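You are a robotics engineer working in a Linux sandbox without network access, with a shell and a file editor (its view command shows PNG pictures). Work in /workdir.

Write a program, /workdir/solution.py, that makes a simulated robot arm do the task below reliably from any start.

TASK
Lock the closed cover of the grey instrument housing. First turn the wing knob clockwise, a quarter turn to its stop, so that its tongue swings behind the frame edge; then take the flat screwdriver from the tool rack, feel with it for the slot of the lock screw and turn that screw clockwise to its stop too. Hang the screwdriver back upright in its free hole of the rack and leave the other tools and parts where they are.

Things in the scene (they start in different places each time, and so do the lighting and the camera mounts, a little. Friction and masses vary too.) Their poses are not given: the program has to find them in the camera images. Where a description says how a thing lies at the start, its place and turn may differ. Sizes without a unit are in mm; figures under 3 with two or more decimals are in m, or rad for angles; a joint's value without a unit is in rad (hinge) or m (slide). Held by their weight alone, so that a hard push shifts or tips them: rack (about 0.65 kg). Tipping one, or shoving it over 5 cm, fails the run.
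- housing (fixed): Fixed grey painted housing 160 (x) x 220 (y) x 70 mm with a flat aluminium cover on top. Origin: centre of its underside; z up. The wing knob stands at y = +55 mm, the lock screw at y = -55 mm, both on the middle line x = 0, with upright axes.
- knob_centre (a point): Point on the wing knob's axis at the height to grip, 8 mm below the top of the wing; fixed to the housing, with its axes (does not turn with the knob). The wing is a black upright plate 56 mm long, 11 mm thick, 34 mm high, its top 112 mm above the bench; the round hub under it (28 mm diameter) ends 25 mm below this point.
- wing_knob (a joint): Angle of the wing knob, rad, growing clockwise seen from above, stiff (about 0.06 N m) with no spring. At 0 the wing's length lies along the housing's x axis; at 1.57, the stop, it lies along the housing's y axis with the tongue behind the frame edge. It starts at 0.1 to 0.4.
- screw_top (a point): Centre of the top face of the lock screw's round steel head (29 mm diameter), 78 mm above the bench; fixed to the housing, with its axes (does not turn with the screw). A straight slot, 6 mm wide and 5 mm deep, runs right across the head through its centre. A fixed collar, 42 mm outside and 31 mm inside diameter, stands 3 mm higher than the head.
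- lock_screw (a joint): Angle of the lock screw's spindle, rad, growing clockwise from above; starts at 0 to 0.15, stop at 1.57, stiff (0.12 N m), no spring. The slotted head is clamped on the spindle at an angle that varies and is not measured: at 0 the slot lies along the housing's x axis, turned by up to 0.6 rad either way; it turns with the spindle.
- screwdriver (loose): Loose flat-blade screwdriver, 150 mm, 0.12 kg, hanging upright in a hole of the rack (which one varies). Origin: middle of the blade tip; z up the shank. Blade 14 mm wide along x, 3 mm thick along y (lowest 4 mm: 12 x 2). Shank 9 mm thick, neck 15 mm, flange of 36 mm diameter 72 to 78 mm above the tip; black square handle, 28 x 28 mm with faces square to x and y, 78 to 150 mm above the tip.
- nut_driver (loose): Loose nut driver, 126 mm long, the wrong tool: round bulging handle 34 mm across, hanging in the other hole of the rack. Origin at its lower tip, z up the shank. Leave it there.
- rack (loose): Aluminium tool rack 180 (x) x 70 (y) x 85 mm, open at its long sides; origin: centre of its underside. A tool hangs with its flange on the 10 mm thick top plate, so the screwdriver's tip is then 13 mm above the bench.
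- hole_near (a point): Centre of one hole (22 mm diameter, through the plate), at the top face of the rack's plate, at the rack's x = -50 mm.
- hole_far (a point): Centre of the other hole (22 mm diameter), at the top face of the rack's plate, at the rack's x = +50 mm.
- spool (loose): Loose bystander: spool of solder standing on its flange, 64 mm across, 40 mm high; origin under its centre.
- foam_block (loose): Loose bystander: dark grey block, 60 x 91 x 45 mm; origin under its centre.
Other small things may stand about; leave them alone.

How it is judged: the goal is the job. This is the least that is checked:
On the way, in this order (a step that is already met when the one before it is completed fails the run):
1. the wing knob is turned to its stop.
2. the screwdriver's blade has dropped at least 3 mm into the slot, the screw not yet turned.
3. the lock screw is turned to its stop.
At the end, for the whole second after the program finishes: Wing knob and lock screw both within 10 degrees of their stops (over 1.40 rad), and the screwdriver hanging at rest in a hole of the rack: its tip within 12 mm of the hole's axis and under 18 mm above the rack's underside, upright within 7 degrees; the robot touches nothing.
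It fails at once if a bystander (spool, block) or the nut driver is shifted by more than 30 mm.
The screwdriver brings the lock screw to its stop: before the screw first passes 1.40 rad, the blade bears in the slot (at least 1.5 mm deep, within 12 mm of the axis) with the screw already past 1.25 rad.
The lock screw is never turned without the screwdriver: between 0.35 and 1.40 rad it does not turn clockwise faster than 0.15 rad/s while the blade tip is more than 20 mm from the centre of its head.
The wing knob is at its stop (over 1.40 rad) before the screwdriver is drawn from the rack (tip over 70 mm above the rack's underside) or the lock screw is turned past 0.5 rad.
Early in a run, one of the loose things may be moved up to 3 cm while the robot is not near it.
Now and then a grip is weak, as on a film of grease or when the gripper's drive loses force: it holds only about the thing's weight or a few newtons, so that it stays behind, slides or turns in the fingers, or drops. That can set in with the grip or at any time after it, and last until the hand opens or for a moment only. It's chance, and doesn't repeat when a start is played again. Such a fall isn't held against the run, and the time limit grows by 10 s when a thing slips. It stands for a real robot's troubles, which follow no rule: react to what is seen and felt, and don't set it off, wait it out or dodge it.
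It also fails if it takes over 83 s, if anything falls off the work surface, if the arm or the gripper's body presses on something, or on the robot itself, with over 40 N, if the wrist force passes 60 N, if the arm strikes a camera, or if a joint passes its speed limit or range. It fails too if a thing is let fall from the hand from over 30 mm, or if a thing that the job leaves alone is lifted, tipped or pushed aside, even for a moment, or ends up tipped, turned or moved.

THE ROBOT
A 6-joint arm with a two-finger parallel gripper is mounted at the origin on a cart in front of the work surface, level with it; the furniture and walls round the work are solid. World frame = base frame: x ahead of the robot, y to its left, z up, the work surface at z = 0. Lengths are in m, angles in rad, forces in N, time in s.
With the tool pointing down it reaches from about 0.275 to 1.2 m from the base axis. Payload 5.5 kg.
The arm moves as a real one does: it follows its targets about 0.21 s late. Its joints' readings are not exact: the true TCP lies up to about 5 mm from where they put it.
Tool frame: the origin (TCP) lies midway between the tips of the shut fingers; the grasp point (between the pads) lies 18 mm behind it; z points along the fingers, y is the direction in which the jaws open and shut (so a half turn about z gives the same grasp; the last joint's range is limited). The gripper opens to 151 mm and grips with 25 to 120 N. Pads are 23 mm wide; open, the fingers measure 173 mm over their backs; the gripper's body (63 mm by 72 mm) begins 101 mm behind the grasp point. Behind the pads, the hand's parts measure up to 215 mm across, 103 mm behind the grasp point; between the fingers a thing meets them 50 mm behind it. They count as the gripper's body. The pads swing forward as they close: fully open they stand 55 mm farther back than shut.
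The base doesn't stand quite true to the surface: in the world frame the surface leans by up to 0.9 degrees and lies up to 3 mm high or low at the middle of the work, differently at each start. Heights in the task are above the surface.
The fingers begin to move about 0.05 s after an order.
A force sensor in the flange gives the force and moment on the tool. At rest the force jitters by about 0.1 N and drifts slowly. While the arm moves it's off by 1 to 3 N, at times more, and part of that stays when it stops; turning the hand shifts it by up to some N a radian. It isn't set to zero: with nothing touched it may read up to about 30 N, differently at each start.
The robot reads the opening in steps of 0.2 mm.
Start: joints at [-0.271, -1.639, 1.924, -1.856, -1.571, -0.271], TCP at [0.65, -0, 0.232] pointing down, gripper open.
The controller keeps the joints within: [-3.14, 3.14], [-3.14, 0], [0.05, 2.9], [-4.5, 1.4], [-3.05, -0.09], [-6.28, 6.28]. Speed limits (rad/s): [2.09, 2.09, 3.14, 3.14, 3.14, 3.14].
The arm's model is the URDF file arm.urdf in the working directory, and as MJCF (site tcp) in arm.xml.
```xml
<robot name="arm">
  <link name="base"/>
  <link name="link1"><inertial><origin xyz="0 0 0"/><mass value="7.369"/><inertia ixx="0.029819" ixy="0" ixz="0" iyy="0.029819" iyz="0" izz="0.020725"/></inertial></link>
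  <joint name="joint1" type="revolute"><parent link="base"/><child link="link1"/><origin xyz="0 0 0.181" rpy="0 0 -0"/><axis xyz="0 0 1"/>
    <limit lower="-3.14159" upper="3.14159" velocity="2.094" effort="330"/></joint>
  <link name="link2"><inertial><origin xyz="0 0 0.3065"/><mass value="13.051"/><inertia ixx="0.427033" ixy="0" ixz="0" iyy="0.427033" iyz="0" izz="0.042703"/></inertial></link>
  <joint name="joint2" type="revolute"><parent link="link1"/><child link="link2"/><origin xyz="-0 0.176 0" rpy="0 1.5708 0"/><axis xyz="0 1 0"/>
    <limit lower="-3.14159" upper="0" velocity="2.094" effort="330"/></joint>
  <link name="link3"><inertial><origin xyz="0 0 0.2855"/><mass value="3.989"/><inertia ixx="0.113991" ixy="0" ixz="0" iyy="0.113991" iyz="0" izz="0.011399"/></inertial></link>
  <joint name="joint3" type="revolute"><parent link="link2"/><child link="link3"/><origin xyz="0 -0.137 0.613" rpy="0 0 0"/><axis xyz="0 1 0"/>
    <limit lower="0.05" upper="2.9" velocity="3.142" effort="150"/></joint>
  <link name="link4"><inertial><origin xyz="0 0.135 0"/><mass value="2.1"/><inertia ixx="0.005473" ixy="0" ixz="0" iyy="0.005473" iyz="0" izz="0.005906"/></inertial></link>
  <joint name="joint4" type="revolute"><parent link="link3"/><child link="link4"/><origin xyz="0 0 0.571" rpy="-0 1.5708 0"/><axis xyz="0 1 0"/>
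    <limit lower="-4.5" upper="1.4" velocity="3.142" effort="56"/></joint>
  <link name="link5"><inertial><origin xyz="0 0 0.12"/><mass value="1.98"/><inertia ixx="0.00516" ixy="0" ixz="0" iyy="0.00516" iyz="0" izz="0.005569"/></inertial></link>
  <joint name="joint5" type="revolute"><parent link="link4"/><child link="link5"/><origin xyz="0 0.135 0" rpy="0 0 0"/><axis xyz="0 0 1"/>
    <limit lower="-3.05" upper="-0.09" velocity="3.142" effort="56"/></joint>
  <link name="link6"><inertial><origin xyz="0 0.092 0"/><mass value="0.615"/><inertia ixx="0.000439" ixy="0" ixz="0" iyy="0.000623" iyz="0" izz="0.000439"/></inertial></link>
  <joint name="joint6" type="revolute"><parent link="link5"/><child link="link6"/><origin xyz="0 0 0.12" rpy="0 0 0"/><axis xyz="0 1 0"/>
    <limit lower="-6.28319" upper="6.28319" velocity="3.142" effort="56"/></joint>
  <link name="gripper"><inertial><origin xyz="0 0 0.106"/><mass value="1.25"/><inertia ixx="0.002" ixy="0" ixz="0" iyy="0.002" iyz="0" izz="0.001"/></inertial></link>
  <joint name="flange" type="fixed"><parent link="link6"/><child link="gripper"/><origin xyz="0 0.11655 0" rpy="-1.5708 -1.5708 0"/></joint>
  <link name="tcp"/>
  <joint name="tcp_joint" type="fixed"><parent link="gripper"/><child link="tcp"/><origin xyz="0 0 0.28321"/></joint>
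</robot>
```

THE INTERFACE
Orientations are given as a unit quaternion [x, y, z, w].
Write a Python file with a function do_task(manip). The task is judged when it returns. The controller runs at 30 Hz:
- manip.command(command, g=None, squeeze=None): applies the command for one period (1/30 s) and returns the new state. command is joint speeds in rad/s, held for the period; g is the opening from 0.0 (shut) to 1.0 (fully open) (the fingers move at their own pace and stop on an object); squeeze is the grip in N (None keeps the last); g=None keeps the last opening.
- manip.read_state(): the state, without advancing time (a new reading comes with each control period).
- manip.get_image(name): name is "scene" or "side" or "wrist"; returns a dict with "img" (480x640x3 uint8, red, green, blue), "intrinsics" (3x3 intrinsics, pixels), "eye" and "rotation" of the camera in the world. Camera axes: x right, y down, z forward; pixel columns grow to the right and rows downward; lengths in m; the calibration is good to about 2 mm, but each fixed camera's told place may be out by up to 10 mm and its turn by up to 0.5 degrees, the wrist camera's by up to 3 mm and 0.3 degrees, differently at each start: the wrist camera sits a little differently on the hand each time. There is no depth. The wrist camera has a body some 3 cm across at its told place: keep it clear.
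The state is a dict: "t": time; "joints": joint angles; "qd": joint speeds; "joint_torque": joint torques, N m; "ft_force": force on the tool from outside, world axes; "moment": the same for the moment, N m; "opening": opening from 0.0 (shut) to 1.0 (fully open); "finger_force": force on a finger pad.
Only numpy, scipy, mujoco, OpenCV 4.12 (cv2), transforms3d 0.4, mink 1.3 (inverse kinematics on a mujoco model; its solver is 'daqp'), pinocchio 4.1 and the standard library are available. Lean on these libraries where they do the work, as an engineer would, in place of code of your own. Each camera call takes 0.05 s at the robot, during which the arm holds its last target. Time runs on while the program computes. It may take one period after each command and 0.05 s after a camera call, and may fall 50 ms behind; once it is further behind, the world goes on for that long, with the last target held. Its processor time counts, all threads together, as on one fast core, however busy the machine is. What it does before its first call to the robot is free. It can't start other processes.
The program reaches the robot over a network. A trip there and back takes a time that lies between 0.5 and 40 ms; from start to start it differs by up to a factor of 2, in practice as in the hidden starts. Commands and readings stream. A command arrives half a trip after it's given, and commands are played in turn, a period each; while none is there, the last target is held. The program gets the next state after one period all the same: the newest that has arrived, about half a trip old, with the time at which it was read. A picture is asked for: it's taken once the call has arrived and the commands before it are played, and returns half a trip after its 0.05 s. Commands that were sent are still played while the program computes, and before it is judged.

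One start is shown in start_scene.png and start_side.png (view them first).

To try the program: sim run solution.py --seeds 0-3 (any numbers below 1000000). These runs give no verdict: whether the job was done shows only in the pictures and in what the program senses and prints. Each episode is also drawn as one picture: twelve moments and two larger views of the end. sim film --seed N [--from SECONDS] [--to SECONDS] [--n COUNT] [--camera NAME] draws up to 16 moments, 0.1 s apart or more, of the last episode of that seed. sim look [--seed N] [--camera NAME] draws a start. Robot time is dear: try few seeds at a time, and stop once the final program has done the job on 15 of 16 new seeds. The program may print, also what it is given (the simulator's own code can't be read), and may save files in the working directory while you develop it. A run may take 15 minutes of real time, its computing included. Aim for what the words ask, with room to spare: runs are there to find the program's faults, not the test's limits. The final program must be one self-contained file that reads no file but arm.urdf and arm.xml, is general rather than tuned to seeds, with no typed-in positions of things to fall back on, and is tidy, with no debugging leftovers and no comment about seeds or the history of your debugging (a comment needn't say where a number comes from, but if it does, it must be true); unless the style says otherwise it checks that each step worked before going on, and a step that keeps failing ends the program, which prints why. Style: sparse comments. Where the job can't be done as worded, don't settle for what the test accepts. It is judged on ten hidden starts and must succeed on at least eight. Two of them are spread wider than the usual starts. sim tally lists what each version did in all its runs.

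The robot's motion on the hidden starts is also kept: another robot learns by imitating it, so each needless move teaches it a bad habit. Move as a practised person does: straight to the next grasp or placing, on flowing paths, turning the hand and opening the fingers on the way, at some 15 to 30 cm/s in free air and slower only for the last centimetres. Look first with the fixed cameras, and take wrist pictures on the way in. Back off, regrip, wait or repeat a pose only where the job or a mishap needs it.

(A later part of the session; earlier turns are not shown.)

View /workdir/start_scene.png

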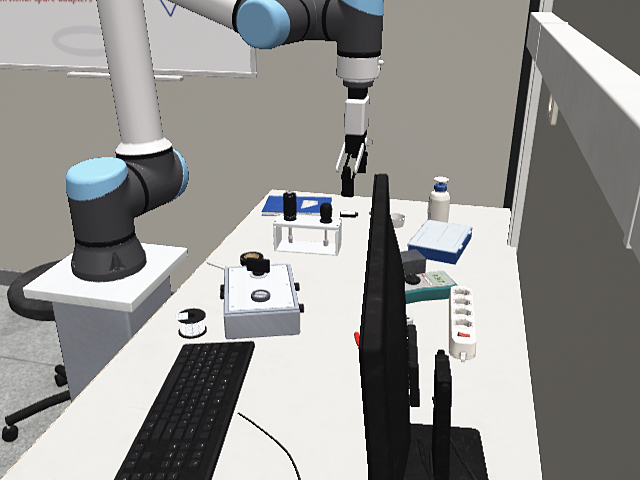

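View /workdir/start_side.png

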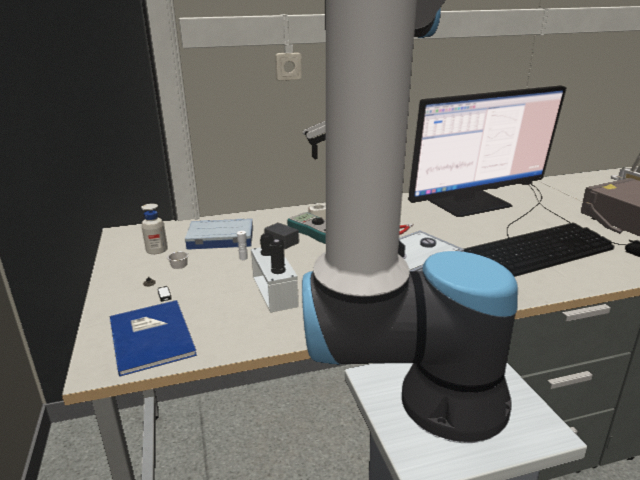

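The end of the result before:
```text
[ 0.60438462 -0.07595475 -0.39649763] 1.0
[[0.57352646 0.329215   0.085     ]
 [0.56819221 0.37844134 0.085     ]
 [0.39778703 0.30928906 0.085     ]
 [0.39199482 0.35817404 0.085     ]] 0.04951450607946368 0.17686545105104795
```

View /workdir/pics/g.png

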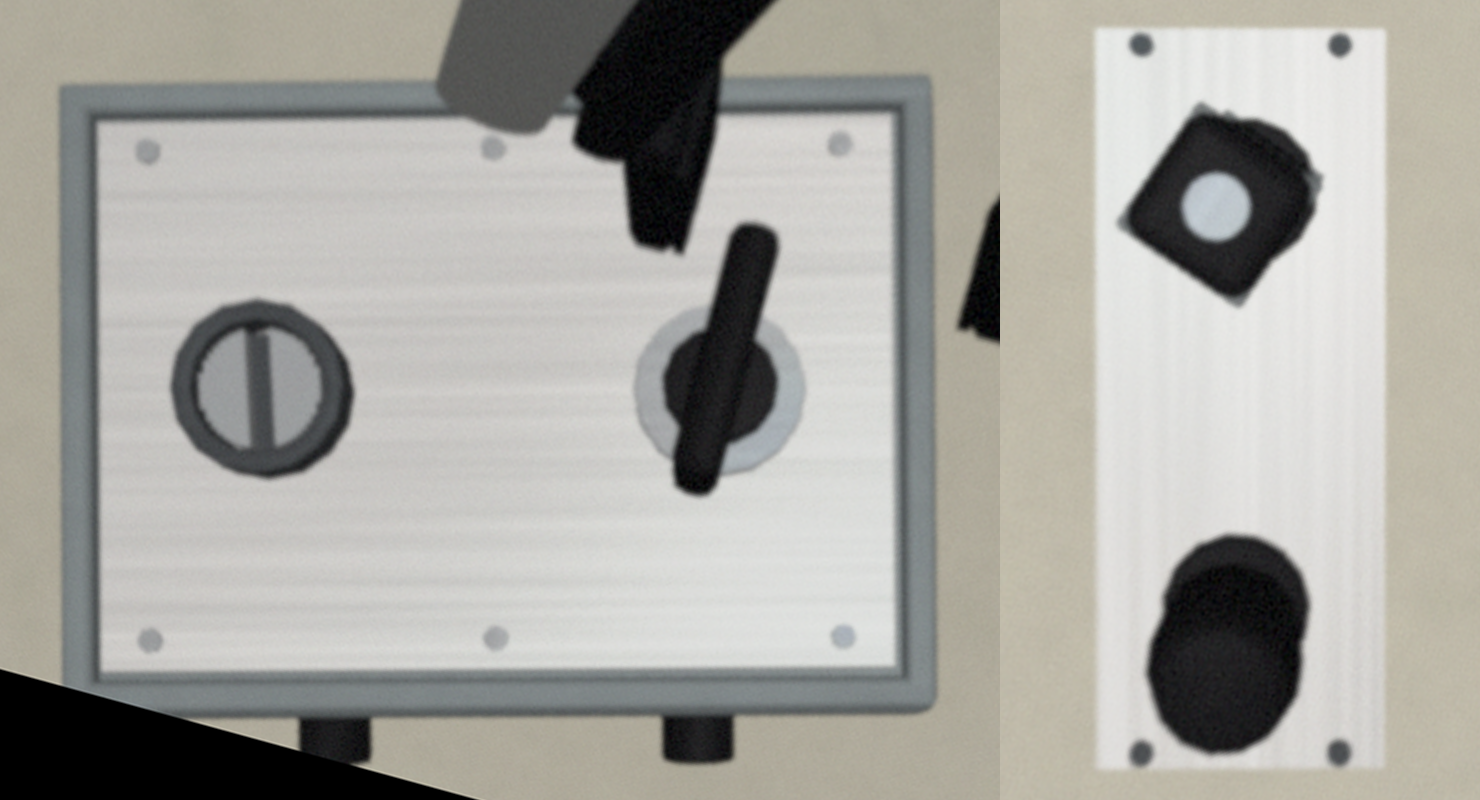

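```bash
cd /workdir; cat > dev/fit.py <<'E'
from types import SimpleNamespace
from scipy.ndimage import map_coordinates
def box(x, y, z0, z1):
    return lattice([-x / 2, x / 2], [-y / 2, y / 2], [z0, z1])

def drum(x, y, z0, z1, r, n=20):
    return np.r_[ring(x, y, z0, r, n), ring(x, y, z1, r, n)]

def standing(pose, lean, pts):
    return pose[:3] + pts @ (Rotation.from_rotvec([*lean, 0]).as_matrix() @ rot_z(pose[3])).T

DARK, LIGHT = 1, -1
def housing_parts(s):
    D=s.dims
    screw = np.array([0, -0.11, 0])
    parts = [
        (LIGHT, 0, box(0.139+D[0], 0.199+D[1], 0.07+D[2], 0.07+D[2]) + screw / 2),
        (DARK, 1, box(0.056+D[3], 0.011+D[4], 0.078, 0.112+D[5]) @ rot_z(s.wing[0]).T),
        (DARK, 1, drum(0, 0, 0.072, 0.079, 0.014+D[6])),
        (DARK, 2, drum(0, 0, 0.070, 0.081, 0.021+D[7], 28) + screw),
        (DARK, 3, box(0.024, 0.006+D[8], 0.078, 0.078) @ rot_z(s.slot[0]).T + screw),
    ]
    return [(tone, group, standing(s.housing, s.lean, pts)) for tone, group, pts in parts]

def rack_parts(s):
    D=s.dims
    at = np.r_[s.driver[:2], 0]
    parts = [(DARK, 0, ring(0.05 + x, y, 0.0855, 0.003+D[9], 10)) for x in (-0.086-D[10], 0.086+D[10]) for y in (-0.024-D[11], 0.024+D[11])]
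    parts += [
        (DARK, 0, box(0.028+D[12], 0.028+D[12], 0.091, 0.163+D[13]) @ rot_z(s.driver[2]).T + at),
        (DARK, 0, drum(0, 0, 0.085, 0.091, 0.018+D[14]) + at),
        (LIGHT, 1, ring(0, 0, 0.163+D[15], 0.0065+D[16], 20) + at),
    ]
    if PLATE: parts.append((LIGHT,2,box(.18,.07,.085,.085)+[.05,0,0]))
    return [(tone, group, standing(s.rack, s.lean, pts)) for tone, group, pts in parts]
PLATE=False

class Estimate:
    SPREAD = dict(camera=[0.002] * 3 + [0.004] * 3, shake=[0.0002] * 3+[.0005]*3, lean=[0.01] * 2, housing=[0.02, 0.02, 0.006, 0.2],
                  wing=[0.3], slot=[0.3], rack=[0.02, 0.02, 0.006, 0.2], driver=[0.002, 0.002, 0.3], dims=[.001]*17, k=[.05,.005])

    def __init__(self):
        ends = np.cumsum([len(v) for v in self.SPREAD.values()])
        self.index = {k: slice(e - len(v), e) for (k, v), e in zip(self.SPREAD.items(), ends)}
        self.x = np.zeros(ends[-1])
        self.cov = np.diag(np.concatenate(list(self.SPREAD.values())) ** 2)

    def named(self, x=None):
        return SimpleNamespace(**{k: (self.x if x is None else x)[i].copy() for k, i in self.index.items()})

    def reset(self, name, value, scale=1):
        i = self.index[name]
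        self.x[i] = value
        self.cov[i, :] = self.cov[:, i] = 0
        self.cov[i, i] = np.diag(np.square(self.SPREAD[name])) * scale ** 2

    def pixels(self, view, parts, x):
        s = self.named(x)
        error = s.camera + s.shake
        c = ((np.concatenate([p[2] for p in parts(s)]) - view.eye) @ view.R - error[:3]) @ Rotation.from_rotvec(error[3:]).as_matrix()
        n=c[:, :2] / c[:, 2:]
        n=n*(1+s.k[1]+s.k[0]*(n**2).sum(1,keepdims=True))
        return n * view.K[[0, 1], [0, 1]] + view.K[:2, 2]

    def edges(self, view, parts, x, reach):
        uv, start, hulls = self.pixels(view, parts, x), 0, []
        for tone, group, pts in parts(self.named(x)):
            hulls.append((tone, group, start + cv2.convexHull(uv[start:start + len(pts)].astype(np.float32), returnPoints=False)[:, 0]))
            start += len(pts)
        rows = []
        for k, (tone, group, hull) in enumerate(hulls):
            for i, j in zip(hull, np.roll(hull, -1)):
                length=np.hypot(*(uv[j] - uv[i]))
                if group==3 and length<16: continue
                n = int(np.clip(length / 3, 1, 20))
                rows += [(i, j, t, tone, group, k) for t in (np.linspace(0.15, 0.85, n) if n > 1 else [0.5])]
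        i, j, t, tone, group, part = np.array(rows).T
        i, j, t = i.astype(int), j.astype(int), t[:, None]
        at, normal = uv[i] * (1 - t) + uv[j] * t, outward(uv[i], uv[j])
        keep = (at[:,1]<238)&(at[:,1]>8)&(at[:,0]>8)&(at[:,0]<632)|((abs(at[:,0]-297)<42)&(at[:,1]>200)&(at[:,1]<390)&(view.opening>.3))
        for k, (_, g, hull) in enumerate(hulls):
            sides = outward(uv[hull], uv[np.roll(hull, -1)])
            keep &= (group != g) | (part == k) | ((at @ sides.T - (uv[hull] * sides).sum(1)).max(1) > 2)
        steps = np.arange(-reach - 1, reach + 1.1, 0.5)
        line = at[:, None] + steps[:, None] * normal[:, None]
        profile = map_coordinates(view.tone, [line[..., 1], line[..., 0]], order=1, mode="nearest")
        slope = (profile[:, 4:] - profile[:, :-4]) * tone[:, None]
        peak = slope[:, 1:-1].argmax(1) + 1
        a, b, c = (slope[np.arange(len(peak)), peak + d] for d in (-1, 0, 1))
        shift = steps[peak + 2] + 0.25 * (a - c) / np.minimum(a - 2 * b + c, -1e-6)
        found = keep & (b > 0.06) & (b >= a) & (b >= c)
        return i[found], j[found], t[found], normal[found], (at + shift[:, None] * normal)[found], keep.sum()

    def fit(self, view, parts, shake=1):
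        self.reset("shake", 0, shake)
        x, prior = self.x.copy(), np.linalg.inv(self.cov)
        uv = self.pixels(view, parts, x)
        duv = np.stack([self.pixels(view, parts, x + d) - uv for d in np.eye(len(x)) * 1e-6], -1) / 1e-6
        for reach in (8, 5, 3, 2):
            i, j, t, normal, seen, visible = self.edges(view, parts, x, reach)
            J = np.einsum("na,nak->nk", normal * (1 - t), duv[i]) + np.einsum("na,nak->nk", normal * t, duv[j])
            for _ in range(3):
                uv = self.pixels(view, parts, x)
                r = ((seen - uv[i] * (1 - t) - uv[j] * t) * normal).sum(1)
                w = 1 / (1 + (r / (0.2 * reach)) ** 2) / 0.6 ** 2
                info = prior + (J.T * w) @ J
                x = x + np.linalg.solve(info, (J.T * w) @ r + prior @ (self.x - x))
        self.x, self.cov = x, np.linalg.inv(info)
        self.seen=seen;self.r=r
        return (abs(r) < 1).sum() / max(visible, 1)

def outward(a, b):
    d = b - a
    return np.c_[d[:, 1], -d[:, 0]] / np.maximum(np.hypot(*d.T), 1e-9)[:, None]

def darkest_turn(view, centre, dark, light, period):
    turns = np.arange(-period / 2, period / 2, 0.03)
    poses = np.c_[np.tile(centre[:2], (len(turns), 1)), turns]
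    return turns[np.argmax(np.nan_to_num(view.tones(place(poses, light))).mean(1) - np.nan_to_num(view.tones(place(poses, dark))).mean(1))]
E
cat > dev/t4.py <<'E'
exec(open('dev/base.py').read());exec(open('dev/fit.py').read())
import pickle,time,sys
np.set_printoptions(precision=2,suppress=True,linewidth=200)
L=[]
for tg in ('0.88104','0.90760','0.87303'):
    PLATE=tg=='0.88104'
    d=pickle.load(open(f'data/p1_{tg}.pkl','rb'))
    V=[View(s[1]) for s in d['shots']]
    for v,s in zip(V,d['shots']): v.opening=s[3]['opening']
    v=V[1]
    h,s=search([v],HOUSING[:5],d['h'][0]+np.arange(-.05,.05,.004),d['h'][1]+np.arange(-.05,.05,.004),d['h'][2]+np.arange(-.3,.3,.06));print(h,s)
    e=Estimate(); e.reset('housing',[h[0],h[1],0,h[2]])
    e.reset('wing',darkest_turn(v,h,lattice([-.024,-.018,.018,.024],[-.003,0,.003],[.11]),lattice([-.024,.024],[-.014,.014],[.11]),np.pi)-h[2])
    e.reset('slot',darkest_turn(v,place(h[None],np.array([[0,-.11,0]]))[0,0],lattice(np.linspace(-.011,.011,9),[-.002,0,.002],[.078]),lattice([-.007,0,.007],[-.007,.007],[.078]),np.pi)-h[2])
    def go(k,parts,sh=1):
        t=time.process_time();q=e.fit(V[k],parts,sh);s=e.named()
        print(k,'q %.2f rms %.2f t %.3f'%(q,np.median(abs(e.r))*1.48,time.process_time()-t),'cam',s.camera*1e3,'shake',s.shake*1e3,'lean',s.lean*1e3,'obj',(s.housing if parts is housing_parts else s.rack)*1e3,s.wing,s.slot,s.driver*[1e3,1e3,1],s.k*100)
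        if k in(2,7):
            im=cv2.resize(V[k].rgb,None,fx=2,fy=2,interpolation=cv2.INTER_CUBIC)
            for p,r in zip(e.seen,e.r): cv2.circle(im,tuple(np.int32(p*2+1)),1,(255,0,0) if abs(r)>.6 else (0,255,0),-1)
            L.append(im[:620,350:1250])
    for k in (1,2,3,4): go(k,housing_parts)
    go(0,housing_parts,20)
    v=V[6]
    B,N=(-1,.32),(.5,9)
    RW=[(B,ring(0,0,.163,.0105,10)),((.55,9),ring(0,0,.163,.003,5)),(B,ring(0,0,.09,.013,8)),(B,ring(.1,0,.09,.013,8)),(BRIGHT,lattice([-.03,0.04,.05,.06,.13],[-.028,.028],[.085]))]
    r,s=search([v],RW,d['r'][0]+np.arange(-.07,.07,.003),d['r'][1]+np.arange(-.07,.07,.003),d['r'][2]+np.arange(-.3,.3,.04));print(r,s,d['r'])
    e.reset('rack',[r[0],r[1],0,r[2]])
    e.reset('driver',[0,0,wrap(darkest_turn(v,r,box(.023,.023,.16,.16),ring(0,0,.16,.0175,4),np.pi/2)-r[2],np.pi/2)])
    for k in (6,7,8): go(k,rack_parts)
    print('dims',e.named().dims*1e3);print('  sd',np.sqrt(np.diag(e.cov))[e.index['dims']]*1e3)
cv2.imwrite('pics/g.png',np.vstack([np.hstack(L[i:i+2]) for i in (0,2,4)])[...,::-1])
E
OMP_NUM_THREADS=1 python dev/t4.py
```

View /workdir/pics/g.png

```text
[ 0.6  -0.08 -0.37] 1.0
1 q 0.96 rms 0.25 t 0.038 cam [ 0.01 -0.14  0.51  0.37  0.44  0.13] shake [ 0.   -0.    0.01  0.01  0.01  0.  ] lean [ 3.31 -0.44] obj [ 603.22  -76.28    4.74 -389.15] [-0.27] [0.04] [0. 0. 0.] [-1.53 -0.02]
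2 q 0.95 rms 0.24 t 0.034 cam [ 0.01 -0.13  0.51  0.46  1.29  0.38] shake [-0.03  0.01 -0.06  0.   -0.06 -0.01] lean [5.6  0.07] obj [ 603.01  -76.22    4.76 -389.81] [-0.27] [0.04] [0. 0. 0.] [-0.63  0.06]
3 q 0.89 rms 0.42 t 0.045 cam [-0.19 -0.23  0.48  2.9   0.92  0.33] shake [-0.   -0.01  0.03  0.06  0.03  0.03] lean [ 4.34 -6.93] obj [ 604.36  -76.52    4.8  -389.46] [-0.27] [0.04] [0. 0. 0.] [-0.55  0.08]
4 q 0.96 rms 0.29 t 0.048 cam [-0.35 -0.6   0.31  2.21  1.74  0.66] shake [-0.01  0.02  0.16 -0.08  0.05 -0.05] lean [ 5.94 -6.27] obj [ 604.2   -76.41    4.29 -389.93] [-0.27] [0.04] [0. 0. 0.] [-0.24  0.35]
0 q 0.96 rms 0.25 t 0.048 cam [-0.39 -0.64  0.3   2.12  1.85  0.73] shake [ 0.59  0.82 -1.29  2.52 -1.32  1.26] lean [ 5.58 -5.88] obj [ 604.18  -76.42    4.31 -389.93] [-0.27] [0.04] [0. 0. 0.] [-0.25  0.37]
[ 0.53  0.35 -3.1 ] 0.98 [ 0.52  0.41 -3.08]
6 q 0.94 rms 0.30 t 0.050 cam [-0.46 -0.71  0.77  2.59  2.08  0.87] shake [ 0.   -0.    0.01  0.02 -0.   -0.  ] lean [ 5.41 -5.47] obj [  535.52   348.08     4.92 -3028.17] [-0.27] [0.04] [ 0.04  1.01 -0.6 ] [-0.19  0.43]
7 q 0.94 rms 0.20 t 0.042 cam [-0.63 -0.74  0.78  2.46  2.59  1.06] shake [-0.06 -0.04 -0.01  0.12 -0.    0.05] lean [ 5.65 -4.66] obj [  535.37   348.03     5.07 -3027.43] [-0.27] [0.04] [ 0.04  1.01 -0.59] [-0.13  0.41]
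8 q 0.94 rms 0.31 t 0.041 cam [-1.13 -1.01  1.02  1.46  3.81  1.71] shake [-0.03 -0.12  0.17 -0.01 -0.06 -0.21] lean [ 3.99 -2.68] obj [  535.32   348.25     7.8  -3028.73] [-0.27] [0.04] [-0.33  0.84 -0.6 ] [-0.3   0.26]
dims [-3.19 -2.83 -0.43 -1.71 -0.79 -3.14 -0.6  -0.7  -0.34 -0.09 -0.27  0.   -2.16 -1.55 -0.55  1.13 -0.17]
  sd [0.15 0.24 0.31 0.19 0.13 0.41 0.06 0.04 0.09 0.05 0.09 0.08 0.14 0.54 0.09 0.5  0.07]
[ 0.58 -0.01  0.4 ] 0.9532815
1 q 0.98 rms 0.31 t 0.040 cam [-0.01 -0.03  0.24  0.8  -0.78 -0.27] shake [-0.   -0.    0.    0.01 -0.01 -0.  ] lean [-5.63  4.33] obj [582.24  -6.34   2.18 356.85] [-0.24] [0.26] [0. 0. 0.] [-2.66 -0.  ]
2 q 0.97 rms 0.25 t 0.039 cam [-0.01 -0.04  0.26  0.98 -0.67 -0.21] shake [ 0.01  0.   -0.01  0.    0.    0.01] lean [-3.75  5.49] obj [582.19  -6.11   2.31 356.43] [-0.24] [0.25] [0. 0. 0.] [-1.33  0.03]
3 q 0.94 rms 0.38 t 0.033 cam [ 1.68 -0.12  0.26  1.42  2.74  0.39] shake [ 0.01 -0.    0.05 -0.02  0.07 -0.05] lean [-5.1   2.57] obj [582.89  -8.93   2.52 357.  ] [-0.24] [0.25] [0. 0. 0.] [-0.66 -0.05]
4 q 0.96 rms 0.26 t 0.035 cam [ 1.83 -0.41  0.11  0.76  2.23  0.1 ] shake [-0.06 -0.02  0.09 -0.03 -0.13 -0.12] lean [-4.27  3.51] obj [582.73  -8.83   2.05 356.82] [-0.24] [0.25] [0. 0. 0.] [-0.34  0.17]
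0 q 0.99 rms 0.24 t 0.033 cam [ 1.81 -0.46  0.09  0.61  2.26  0.1 ] shake [ 0.51  0.01 -0.14  0.21 -0.86 -0.07] lean [-4.29  3.8 ] obj [582.71  -8.81   2.05 356.78] [-0.24] [0.25] [0. 0. 0.] [-0.27  0.18]
[0.45 0.21 0.01] 1.0 [0.45 0.2  0.04]
6 q 0.98 rms 0.22 t 0.031 cam [ 1.69 -0.22  0.17  1.43  2.66  0.23] shake [-0.   -0.    0.    0.06 -0.05 -0.02] lean [-5.38  4.7 ] obj [452.1  210.31   0.07 -47.95] [-0.24] [0.25] [-0.23 -1.11  0.06] [-0.19  0.17]
7 q 0.96 rms 0.25 t 0.034 cam [ 1.72 -0.16  0.14  1.58  2.58  0.15] shake [ 0.07 -0.06 -0.    0.16  0.06 -0.01] lean [-5.54  5.3 ] obj [451.92 210.42  -0.41 -47.75] [-0.24] [0.25] [-0.41 -1.1   0.06] [-0.15  0.16]
8 q 0.96 rms 0.21 t 0.040 cam [ 1.76 -0.26  0.37  2.05  2.42  0.07] shake [ 0.06 -0.05 -0.01  0.11  0.12 -0.05] lean [-5.08  5.72] obj [452.37 210.41   2.28 -48.13] [-0.24] [0.25] [ 0.06 -1.1   0.06] [0.07 0.2 ]
dims [-3.17 -2.9   0.17 -2.21 -0.93 -2.13 -0.64 -0.51 -0.09  0.06  0.37  0.1  -0.66 -3.43 -0.63  1.52 -0.24]
  sd [0.15 0.25 0.3  0.21 0.14 0.37 0.07 0.04 0.07 0.06 0.32 0.12 0.24 0.65 0.16 0.64 0.07]
[ 0.52  0.06 -0.3 ] 1.0
1 q 0.96 rms 0.26 t 0.041 cam [ 0.01 -0.05  0.28  0.08  0.65  0.19] shake [ 0.   -0.    0.    0.    0.01  0.  ] lean [ 3.59 -2.05] obj [ 527.89   61.19    2.54 -330.97] [-0.32] [0.32] [0. 0. 0.] [-2.93 -0.08]
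2 q 0.96 rms 0.31 t 0.042 cam [ 0.02 -0.08  0.32 -0.14 -0.3   0.01] shake [ 0.07 -0.   -0.03  0.    0.14 -0.  ] lean [ 6.8  -4.88] obj [ 528.41   61.93    2.92 -331.69] [-0.32] [0.32] [0. 0. 0.] [-2.06 -0.11]
3 q 0.85 rms 0.56 t 0.039 cam [-0.67 -0.63  0.12  1.34  0.77  0.65] shake [ 0.   -0.01 -0.01  0.    0.06 -0.04] lean [  3.   -10.87] obj [ 529.87   61.4     2.81 -331.63] [-0.32] [0.32] [0. 0. 0.] [-2.12 -0.05]
4 q 0.91 rms 0.34 t 0.036 cam [-0.58 -1.21 -0.13 -0.44  0.43  0.51] shake [-0.13 -0.01  0.15 -0.09 -0.29 -0.16] lean [ 5.32 -9.88] obj [ 529.64   61.75    2.21 -331.94] [-0.32] [0.32] [0. 0. 0.] [-1.81  0.26]
0 q 0.87 rms 0.29 t 0.035 cam [-0.59 -1.16 -0.1  -0.4   0.5   0.41] shake [ 1.78 -0.55 -2.5  -0.05 -2.92 -3.05] lean [ 4.72 -9.56] obj [ 529.6    61.7     2.29 -331.83] [-0.31] [0.32] [0. 0. 0.] [-1.93  0.23]
[0.56 0.32 2.93] 0.93654644 [0.54 0.35 2.94]
6 q 0.99 rms 0.21 t 0.039 cam [-0.85 -1.09 -0.12 -0.06  1.26  0.82] shake [ 0.    0.   -0.    0.04  0.08  0.03] lean [ 5.51 -8.08] obj [ 555.87  323.5    -0.22 2912.69] [-0.31] [0.32] [-0.2  -0.14 -0.4 ] [-1.67  0.25]
7 q 0.99 rms 0.22 t 0.049 cam [-0.87 -1.23 -0.02 -0.4   1.3   0.88] shake [ 0.1  -0.06  0.01  0.11  0.23  0.01] lean [ 6.62 -7.58] obj [ 556.16  323.69    1.1  2912.64] [-0.31] [0.32] [-0.03 -0.25 -0.42] [-1.51  0.24]
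8 q 0.97 rms 0.32 t 0.040 cam [-0.72 -1.62  0.26 -0.96  0.77  0.61] shake [ 0.05 -0.07  0.05  0.14  0.02  0.01] lean [ 7.55 -7.45] obj [ 557.59  323.68    4.92 2912.92] [-0.31] [0.32] [ 0.16 -0.34 -0.42] [-1.41  0.23]
dims [-3.49 -2.54  0.15 -2.07 -0.84 -2.87 -0.67 -0.6  -0.26 -0.07 -0.16 -0.04 -3.12 -0.47 -0.61  0.26 -0.23]
  sd [0.15 0.26 0.33 0.2  0.12 0.4  0.06 0.04 0.08 0.06 0.32 0.11 0.16 0.56 0.11 0.56 0.06]
```

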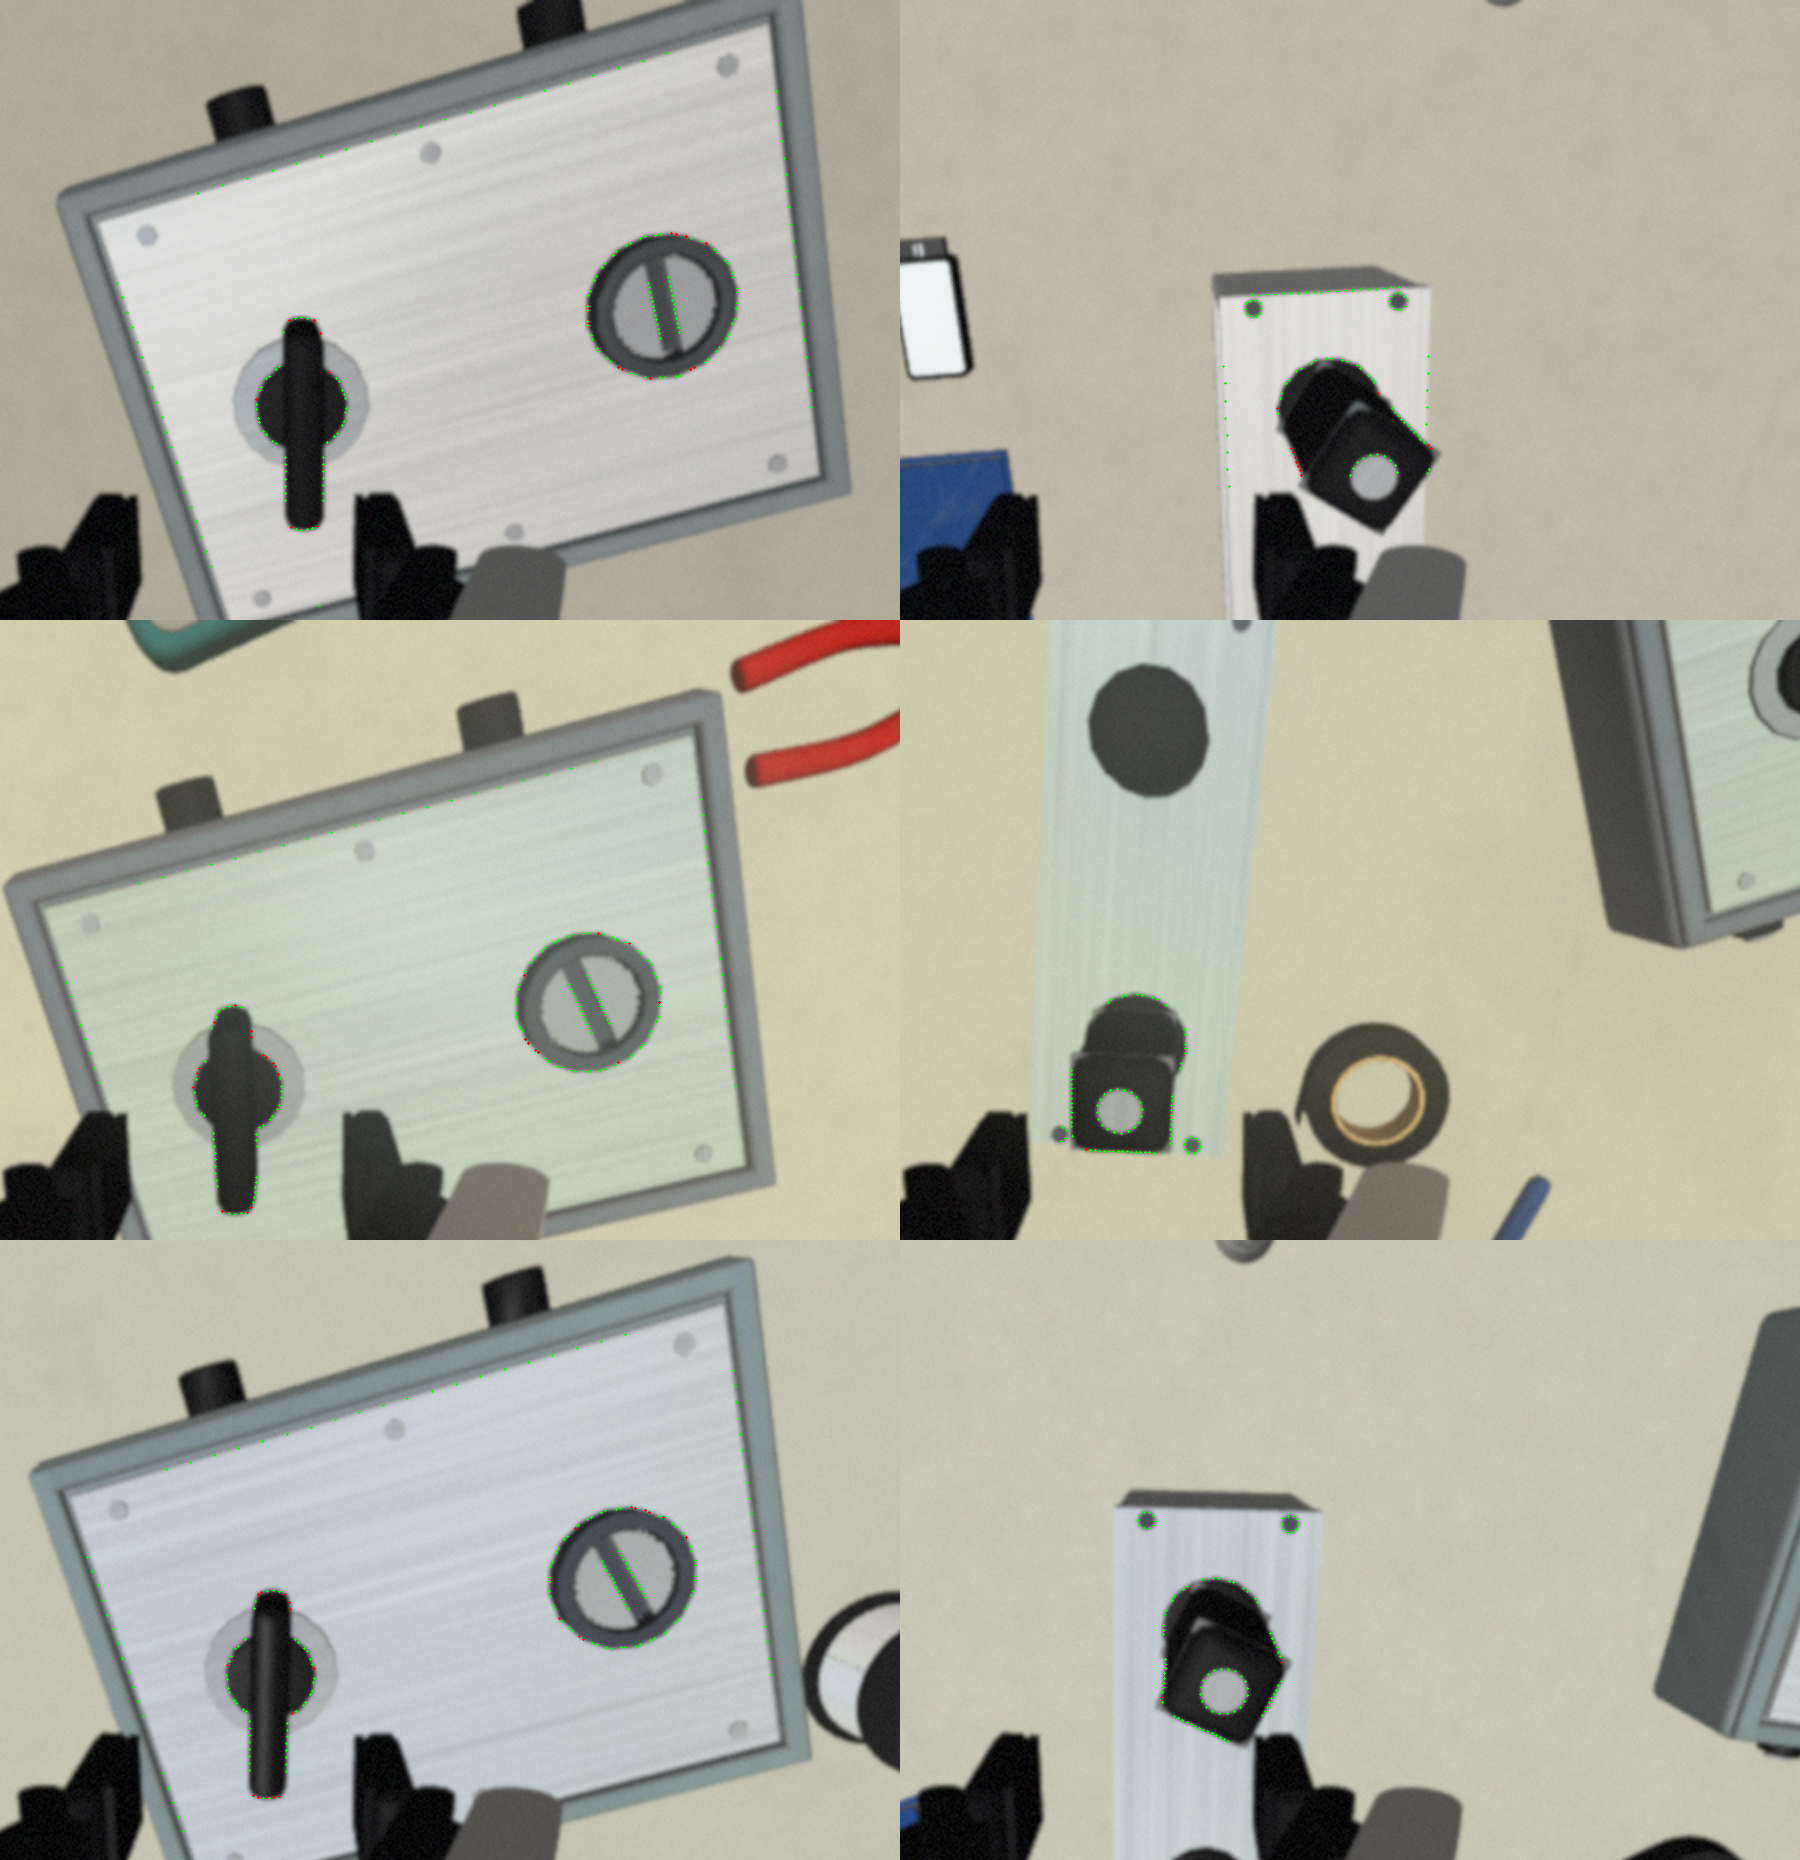

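```bash
cd /workdir; python - <<'E'
import re
s=open('dev/fit.py').read()
s=s.replace("0.139+D[0], 0.199+D[1]","0.136+D[0], 0.196+D[1]")
s=s.replace('profile = map_coordinates(view.tone, [line[..., 1], line[..., 0]], order=1, mode="nearest")','profile = map_coordinates(view.light, [line[..., 1], line[..., 0]], order=1, mode="nearest")')
s=s.replace("(b > 0.06)","(b > 0.04)")
s=s.replace("(DARK, 0, box(0.028+D[12], 0.028+D[12], 0.091, 0.163+D[13]) @ rot_z(s.driver[2]).T + at),","(DARK, 0, box(0.028+D[12], 0.028+D[12], 0.160+D[13], 0.160+D[13]) @ rot_z(s.driver[2]).T + at),\n        (0, 0, box(0.024, 0.024, 0.091, 0.155) @ rot_z(s.driver[2]).T + at),")
s=s.replace("if group==3 and length<16: continue","if group==3 and length<16 or not tone: continue")
s=s.replace("lean=[0.01] * 2,","lean=[0.01] * 2, sag=[.003]*3,")
s=s.replace("""c = ((np.concatenate([p[2] for p in parts(s)]) - view.eye) @ view.R""","""tcp=view.eye+view.R@[-.0109,.0107,.2383]
        c = (((np.concatenate([p[2] for p in parts(s)]) -tcp)@Rotation.from_rotvec(s.sag).as_matrix()+tcp - view.eye) @ view.R""")
open('dev/fit.py','w').write(s)
s=open('dev/base.py').read()
s=s.replace("np.float32(white - black)\n","np.float32(white - black)\n        self.light = (value / np.float32(white)) ** 2\n")
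open('dev/base.py','w').write(s)
s=open('dev/t4.py').read()
s=s.replace("'shake',s.shake*1e3","'sag',s.sag*1e3")
open('dev/t4.py','w').write(s)
import cv2,numpy as np,pickle
L=[]
for t,k,c in (('0.88104',7,(405,225)),('0.88104',8,(322,142)),('0.90760',7,(290,225)),('0.87303',7,(335,210))):
    im=pickle.load(open(f'data/p1_{t}.pkl','rb'))['shots'][k][1]['img']
    L.append(cv2.resize(np.uint8(255*(im[c[1]-55:c[1]+55,c[0]-55:c[0]+55]/255)**.55),None,fx=4,fy=4,interpolation=cv2.INTER_CUBIC))
cv2.imwrite('pics/h.png',np.hstack(L)[...,::-1])
E
OMP_NUM_THREADS=1 python dev/t4.py
```

View /workdir/pics/h.png

```text
[ 0.6  -0.08 -0.37] 1.0
1 q 0.96 rms 0.17 t 0.056 cam [ 0.01 -0.14  0.53  0.67  1.05  0.32] sag [-0.65  0.14  0.  ] lean [ 7.55 -1.39] obj [ 603.32  -76.05    4.94 -390.1 ] [-0.26] [0.04] [0. 0. 0.] [-0.08  0.04]
2 q 0.96 rms 0.21 t 0.057 cam [ 0.01 -0.13  0.5   0.43  1.6   0.47] sag [-0.82  0.44  0.02] lean [ 7.58 -2.34] obj [ 603.07  -76.08    4.68 -390.14] [-0.26] [0.04] [0. 0. 0.] [-0.05  0.2 ]
3 q 0.89 rms 0.38 t 0.056 cam [-0.12 -0.74  0.27  1.6   0.62  0.22] sag [-0.93  1.02  0.03] lean [ 8.14 -6.67] obj [ 604.27  -76.19    4.33 -389.89] [-0.26] [0.04] [0. 0. 0.] [0.21 0.33]
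4 q 0.98 rms 0.26 t 0.054 cam [-0.33 -0.99  0.16  1.08  1.51  0.58] sag [-0.52  0.71  0.03] lean [ 9.7  -6.11] obj [ 604.2   -76.07    4.09 -390.27] [-0.26] [0.05] [0. 0. 0.] [0.47 0.46]
0 q 0.97 rms 0.24 t 0.043 cam [-0.43 -1.03  0.15  0.97  1.78  0.75] sag [-0.48  0.57  0.01] lean [ 9.26 -5.66] obj [ 604.18  -76.1     4.13 -390.36] [-0.26] [0.04] [0. 0. 0.] [0.45 0.45]
[ 0.53  0.35 -3.1 ] 0.98 [ 0.52  0.41 -3.08]
6 q 0.96 rms 0.19 t 0.053 cam [-0.42 -1.14  0.59  1.22  1.77  0.78] sag [-0.41  0.58 -0.01] lean [ 9.17 -5.67] obj [  535.07   348.41     4.67 -3027.95] [-0.26] [0.04] [-0.26  1.   -0.6 ] [0.47 0.5 ]
7 q 0.96 rms 0.19 t 0.055 cam [-0.54 -1.1   0.61  1.32  2.15  0.95] sag [-0.55  0.56 -0.02] lean [ 9.06 -5.05] obj [  535.01   348.29     4.7  -3027.83] [-0.26] [0.04] [-0.2   0.97 -0.59] [0.51 0.48]
8 q 0.98 rms 0.14 t 0.061 cam [-0.74 -1.02  0.88  1.75  2.68  1.22] sag [-0.01  0.37 -0.03] lean [ 8.89 -4.12] obj [  535.22   348.67     6.97 -3029.22] [-0.26] [0.04] [-0.48  0.91 -0.59] [0.54 0.39]
dims [-0.8  -0.72 -0.17 -1.1  -0.27 -2.7  -0.3  -0.49 -0.03  0.1  -0.16  0.01  0.15 -2.1  -0.21  0.66 -0.46]
  sd [0.14 0.22 0.3  0.19 0.12 0.4  0.06 0.04 0.09 0.05 0.09 0.07 0.17 0.54 0.09 0.49 0.05]
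[ 0.58 -0.01  0.4 ] 0.9532815
1 q 0.98 rms 0.22 t 0.044 cam [-0.01 -0.04  0.27  1.05 -0.09 -0.04] sag [ 0.11 -0.55  0.01] lean [-1.3   6.32] obj [582.21  -5.98   2.42 355.76] [-0.23] [0.26] [0. 0. 0.] [0.28 0.05]
2 q 0.97 rms 0.22 t 0.042 cam [-0.01 -0.04  0.24  0.89 -0.13 -0.06] sag [ 0.13 -0.46  0.01] lean [-0.63  5.43] obj [582.09  -5.9    2.12 355.79] [-0.23] [0.26] [0. 0. 0.] [0.34 0.17]
3 q 0.96 rms 0.35 t 0.044 cam [ 2.05 -0.16  0.18  1.82  1.29 -0.29] sag [ 0.33 -0.2  -0.  ] lean [-0.86  3.67] obj [582.77  -8.34   2.01 356.86] [-0.23] [0.25] [0. 0. 0.] [0.83 0.19]
4 q 0.97 rms 0.30 t 0.035 cam [ 2.11 -0.39  0.09  1.19  1.11 -0.38] sag [ 0.34 -0.64  0.01] lean [-1.03  4.06] obj [582.75  -8.34   1.81 356.7 ] [-0.23] [0.26] [0. 0. 0.] [0.88 0.29]
0 q 0.99 rms 0.20 t 0.034 cam [ 2.11 -0.39  0.09  1.21  1.14 -0.39] sag [ 0.34 -0.65  0.02] lean [-1.02  4.2 ] obj [582.74  -8.35   1.8  356.73] [-0.23] [0.26] [0. 0. 0.] [0.93 0.28]
[0.45 0.21 0.01] 1.0 [0.45 0.2  0.04]
6 q 1.00 rms 0.17 t 0.044 cam [ 1.99 -0.24  0.21  1.83  1.51 -0.28] sag [ 0.6  -0.65  0.04] lean [-1.42  4.93] obj [452.12 210.83   0.78 -47.82] [-0.23] [0.25] [-0.15 -0.99  0.06] [1.03 0.27]
7 q 0.99 rms 0.19 t 0.047 cam [ 1.98 -0.21  0.24  1.94  1.55 -0.3 ] sag [ 0.85 -0.25  0.06] lean [-1.21  5.82] obj [451.9  210.9    0.9  -47.51] [-0.23] [0.25] [-0.24 -0.94  0.05] [1.07 0.26]
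8 q 0.98 rms 0.22 t 0.048 cam [ 2.17 -0.38  0.36  1.92  1.06 -0.5 ] sag [ 0.76 -0.58  0.08] lean [-0.5  6. ] obj [452.23 210.86   2.68 -47.63] [-0.23] [0.25] [ 0.14 -0.92  0.05] [1.23 0.29]
dims [-0.79 -0.71  0.16 -1.71 -0.5  -1.97 -0.34 -0.4   0.1   0.21 -0.02  0.01  0.32 -2.1  -0.2   0.85 -0.46]
  sd [0.14 0.24 0.29 0.21 0.13 0.36 0.06 0.04 0.07 0.06 0.31 0.12 0.18 0.58 0.11 0.6  0.07]
[ 0.52  0.06 -0.3 ] 1.0
1 q 0.97 rms 0.20 t 0.049 cam [ 0.01 -0.05  0.28  0.25  1.07  0.33] sag [-0.57  0.26  0.01] lean [ 6.45 -2.77] obj [ 527.95   61.37    2.49 -332.16] [-0.3] [0.32] [0. 0. 0.] [-1.05 -0.02]
2 q 0.97 rms 0.21 t 0.050 cam [ 0.02 -0.06  0.25 -0.02 -0.04  0.09] sag [ 0.05  0.03 -0.06] lean [ 7.78 -5.5 ] obj [ 528.36   62.06    2.29 -332.47] [-0.31] [0.32] [0. 0. 0.] [-0.97  0.06]
3 q 0.91 rms 0.45 t 0.035 cam [-0.44 -0.95 -0.05  0.62 -0.15  0.26] sag [ 0.21  0.36 -0.06] lean [ 6.41 -9.35] obj [ 529.75   61.81    2.16 -332.1 ] [-0.31] [0.32] [0. 0. 0.] [-0.85  0.1 ]
4 q 0.97 rms 0.26 t 0.039 cam [-0.45 -1.37 -0.24 -0.61 -0.24  0.25] sag [-0.37 -0.95 -0.04] lean [ 7.46 -9.53] obj [ 529.79   61.96    1.74 -332.31] [-0.31] [0.32] [0. 0. 0.] [-0.61  0.31]
0 q 0.91 rms 0.27 t 0.035 cam [-0.42 -1.33 -0.21 -0.56 -0.3   0.15] sag [-0.31 -0.91 -0.  ] lean [ 7.   -9.49] obj [ 529.77   61.92    1.83 -332.21] [-0.31] [0.32] [0. 0. 0.] [-0.72  0.28]
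[0.56 0.32 2.93] 0.93654644 [0.54 0.35 2.94]
6 q 1.00 rms 0.11 t 0.046 cam [-0.54 -1.33 -0.05 -0.32  0.06  0.33] sag [-0.26 -1.06 -0.02] lean [ 7.25 -9.  ] obj [ 556.83  323.72    1.66 2912.87] [-0.31] [0.32] [-0.07 -0.23 -0.41] [-0.62  0.31]
7 q 1.00 rms 0.19 t 0.045 cam [-0.53 -1.31  0.01 -0.25  0.01  0.34] sag [ 0.22 -0.77 -0.03] lean [ 7.86 -8.49] obj [ 556.85  323.93    2.11 2912.78] [-0.31] [0.32] [ 0.03 -0.26 -0.42] [-0.6   0.29]
8 q 1.00 rms 0.18 t 0.048 cam [-0.28 -1.55  0.19 -0.52 -0.69 -0.02] sag [ 0.06 -0.94 -0.01] lean [ 8.88 -8.43] obj [ 557.81  323.9     4.53 2912.93] [-0.31] [0.32] [ 0.16 -0.34 -0.42] [-0.48  0.29]
dims [-0.99 -0.3   0.18 -1.55 -0.34 -2.59 -0.36 -0.4  -0.01  0.13 -0.18 -0.05 -0.53 -1.07 -0.25  0.55 -0.47]
  sd [0.14 0.24 0.31 0.19 0.12 0.38 0.06 0.04 0.08 0.06 0.32 0.11 0.4  0.79 0.11 0.59 0.05]
```

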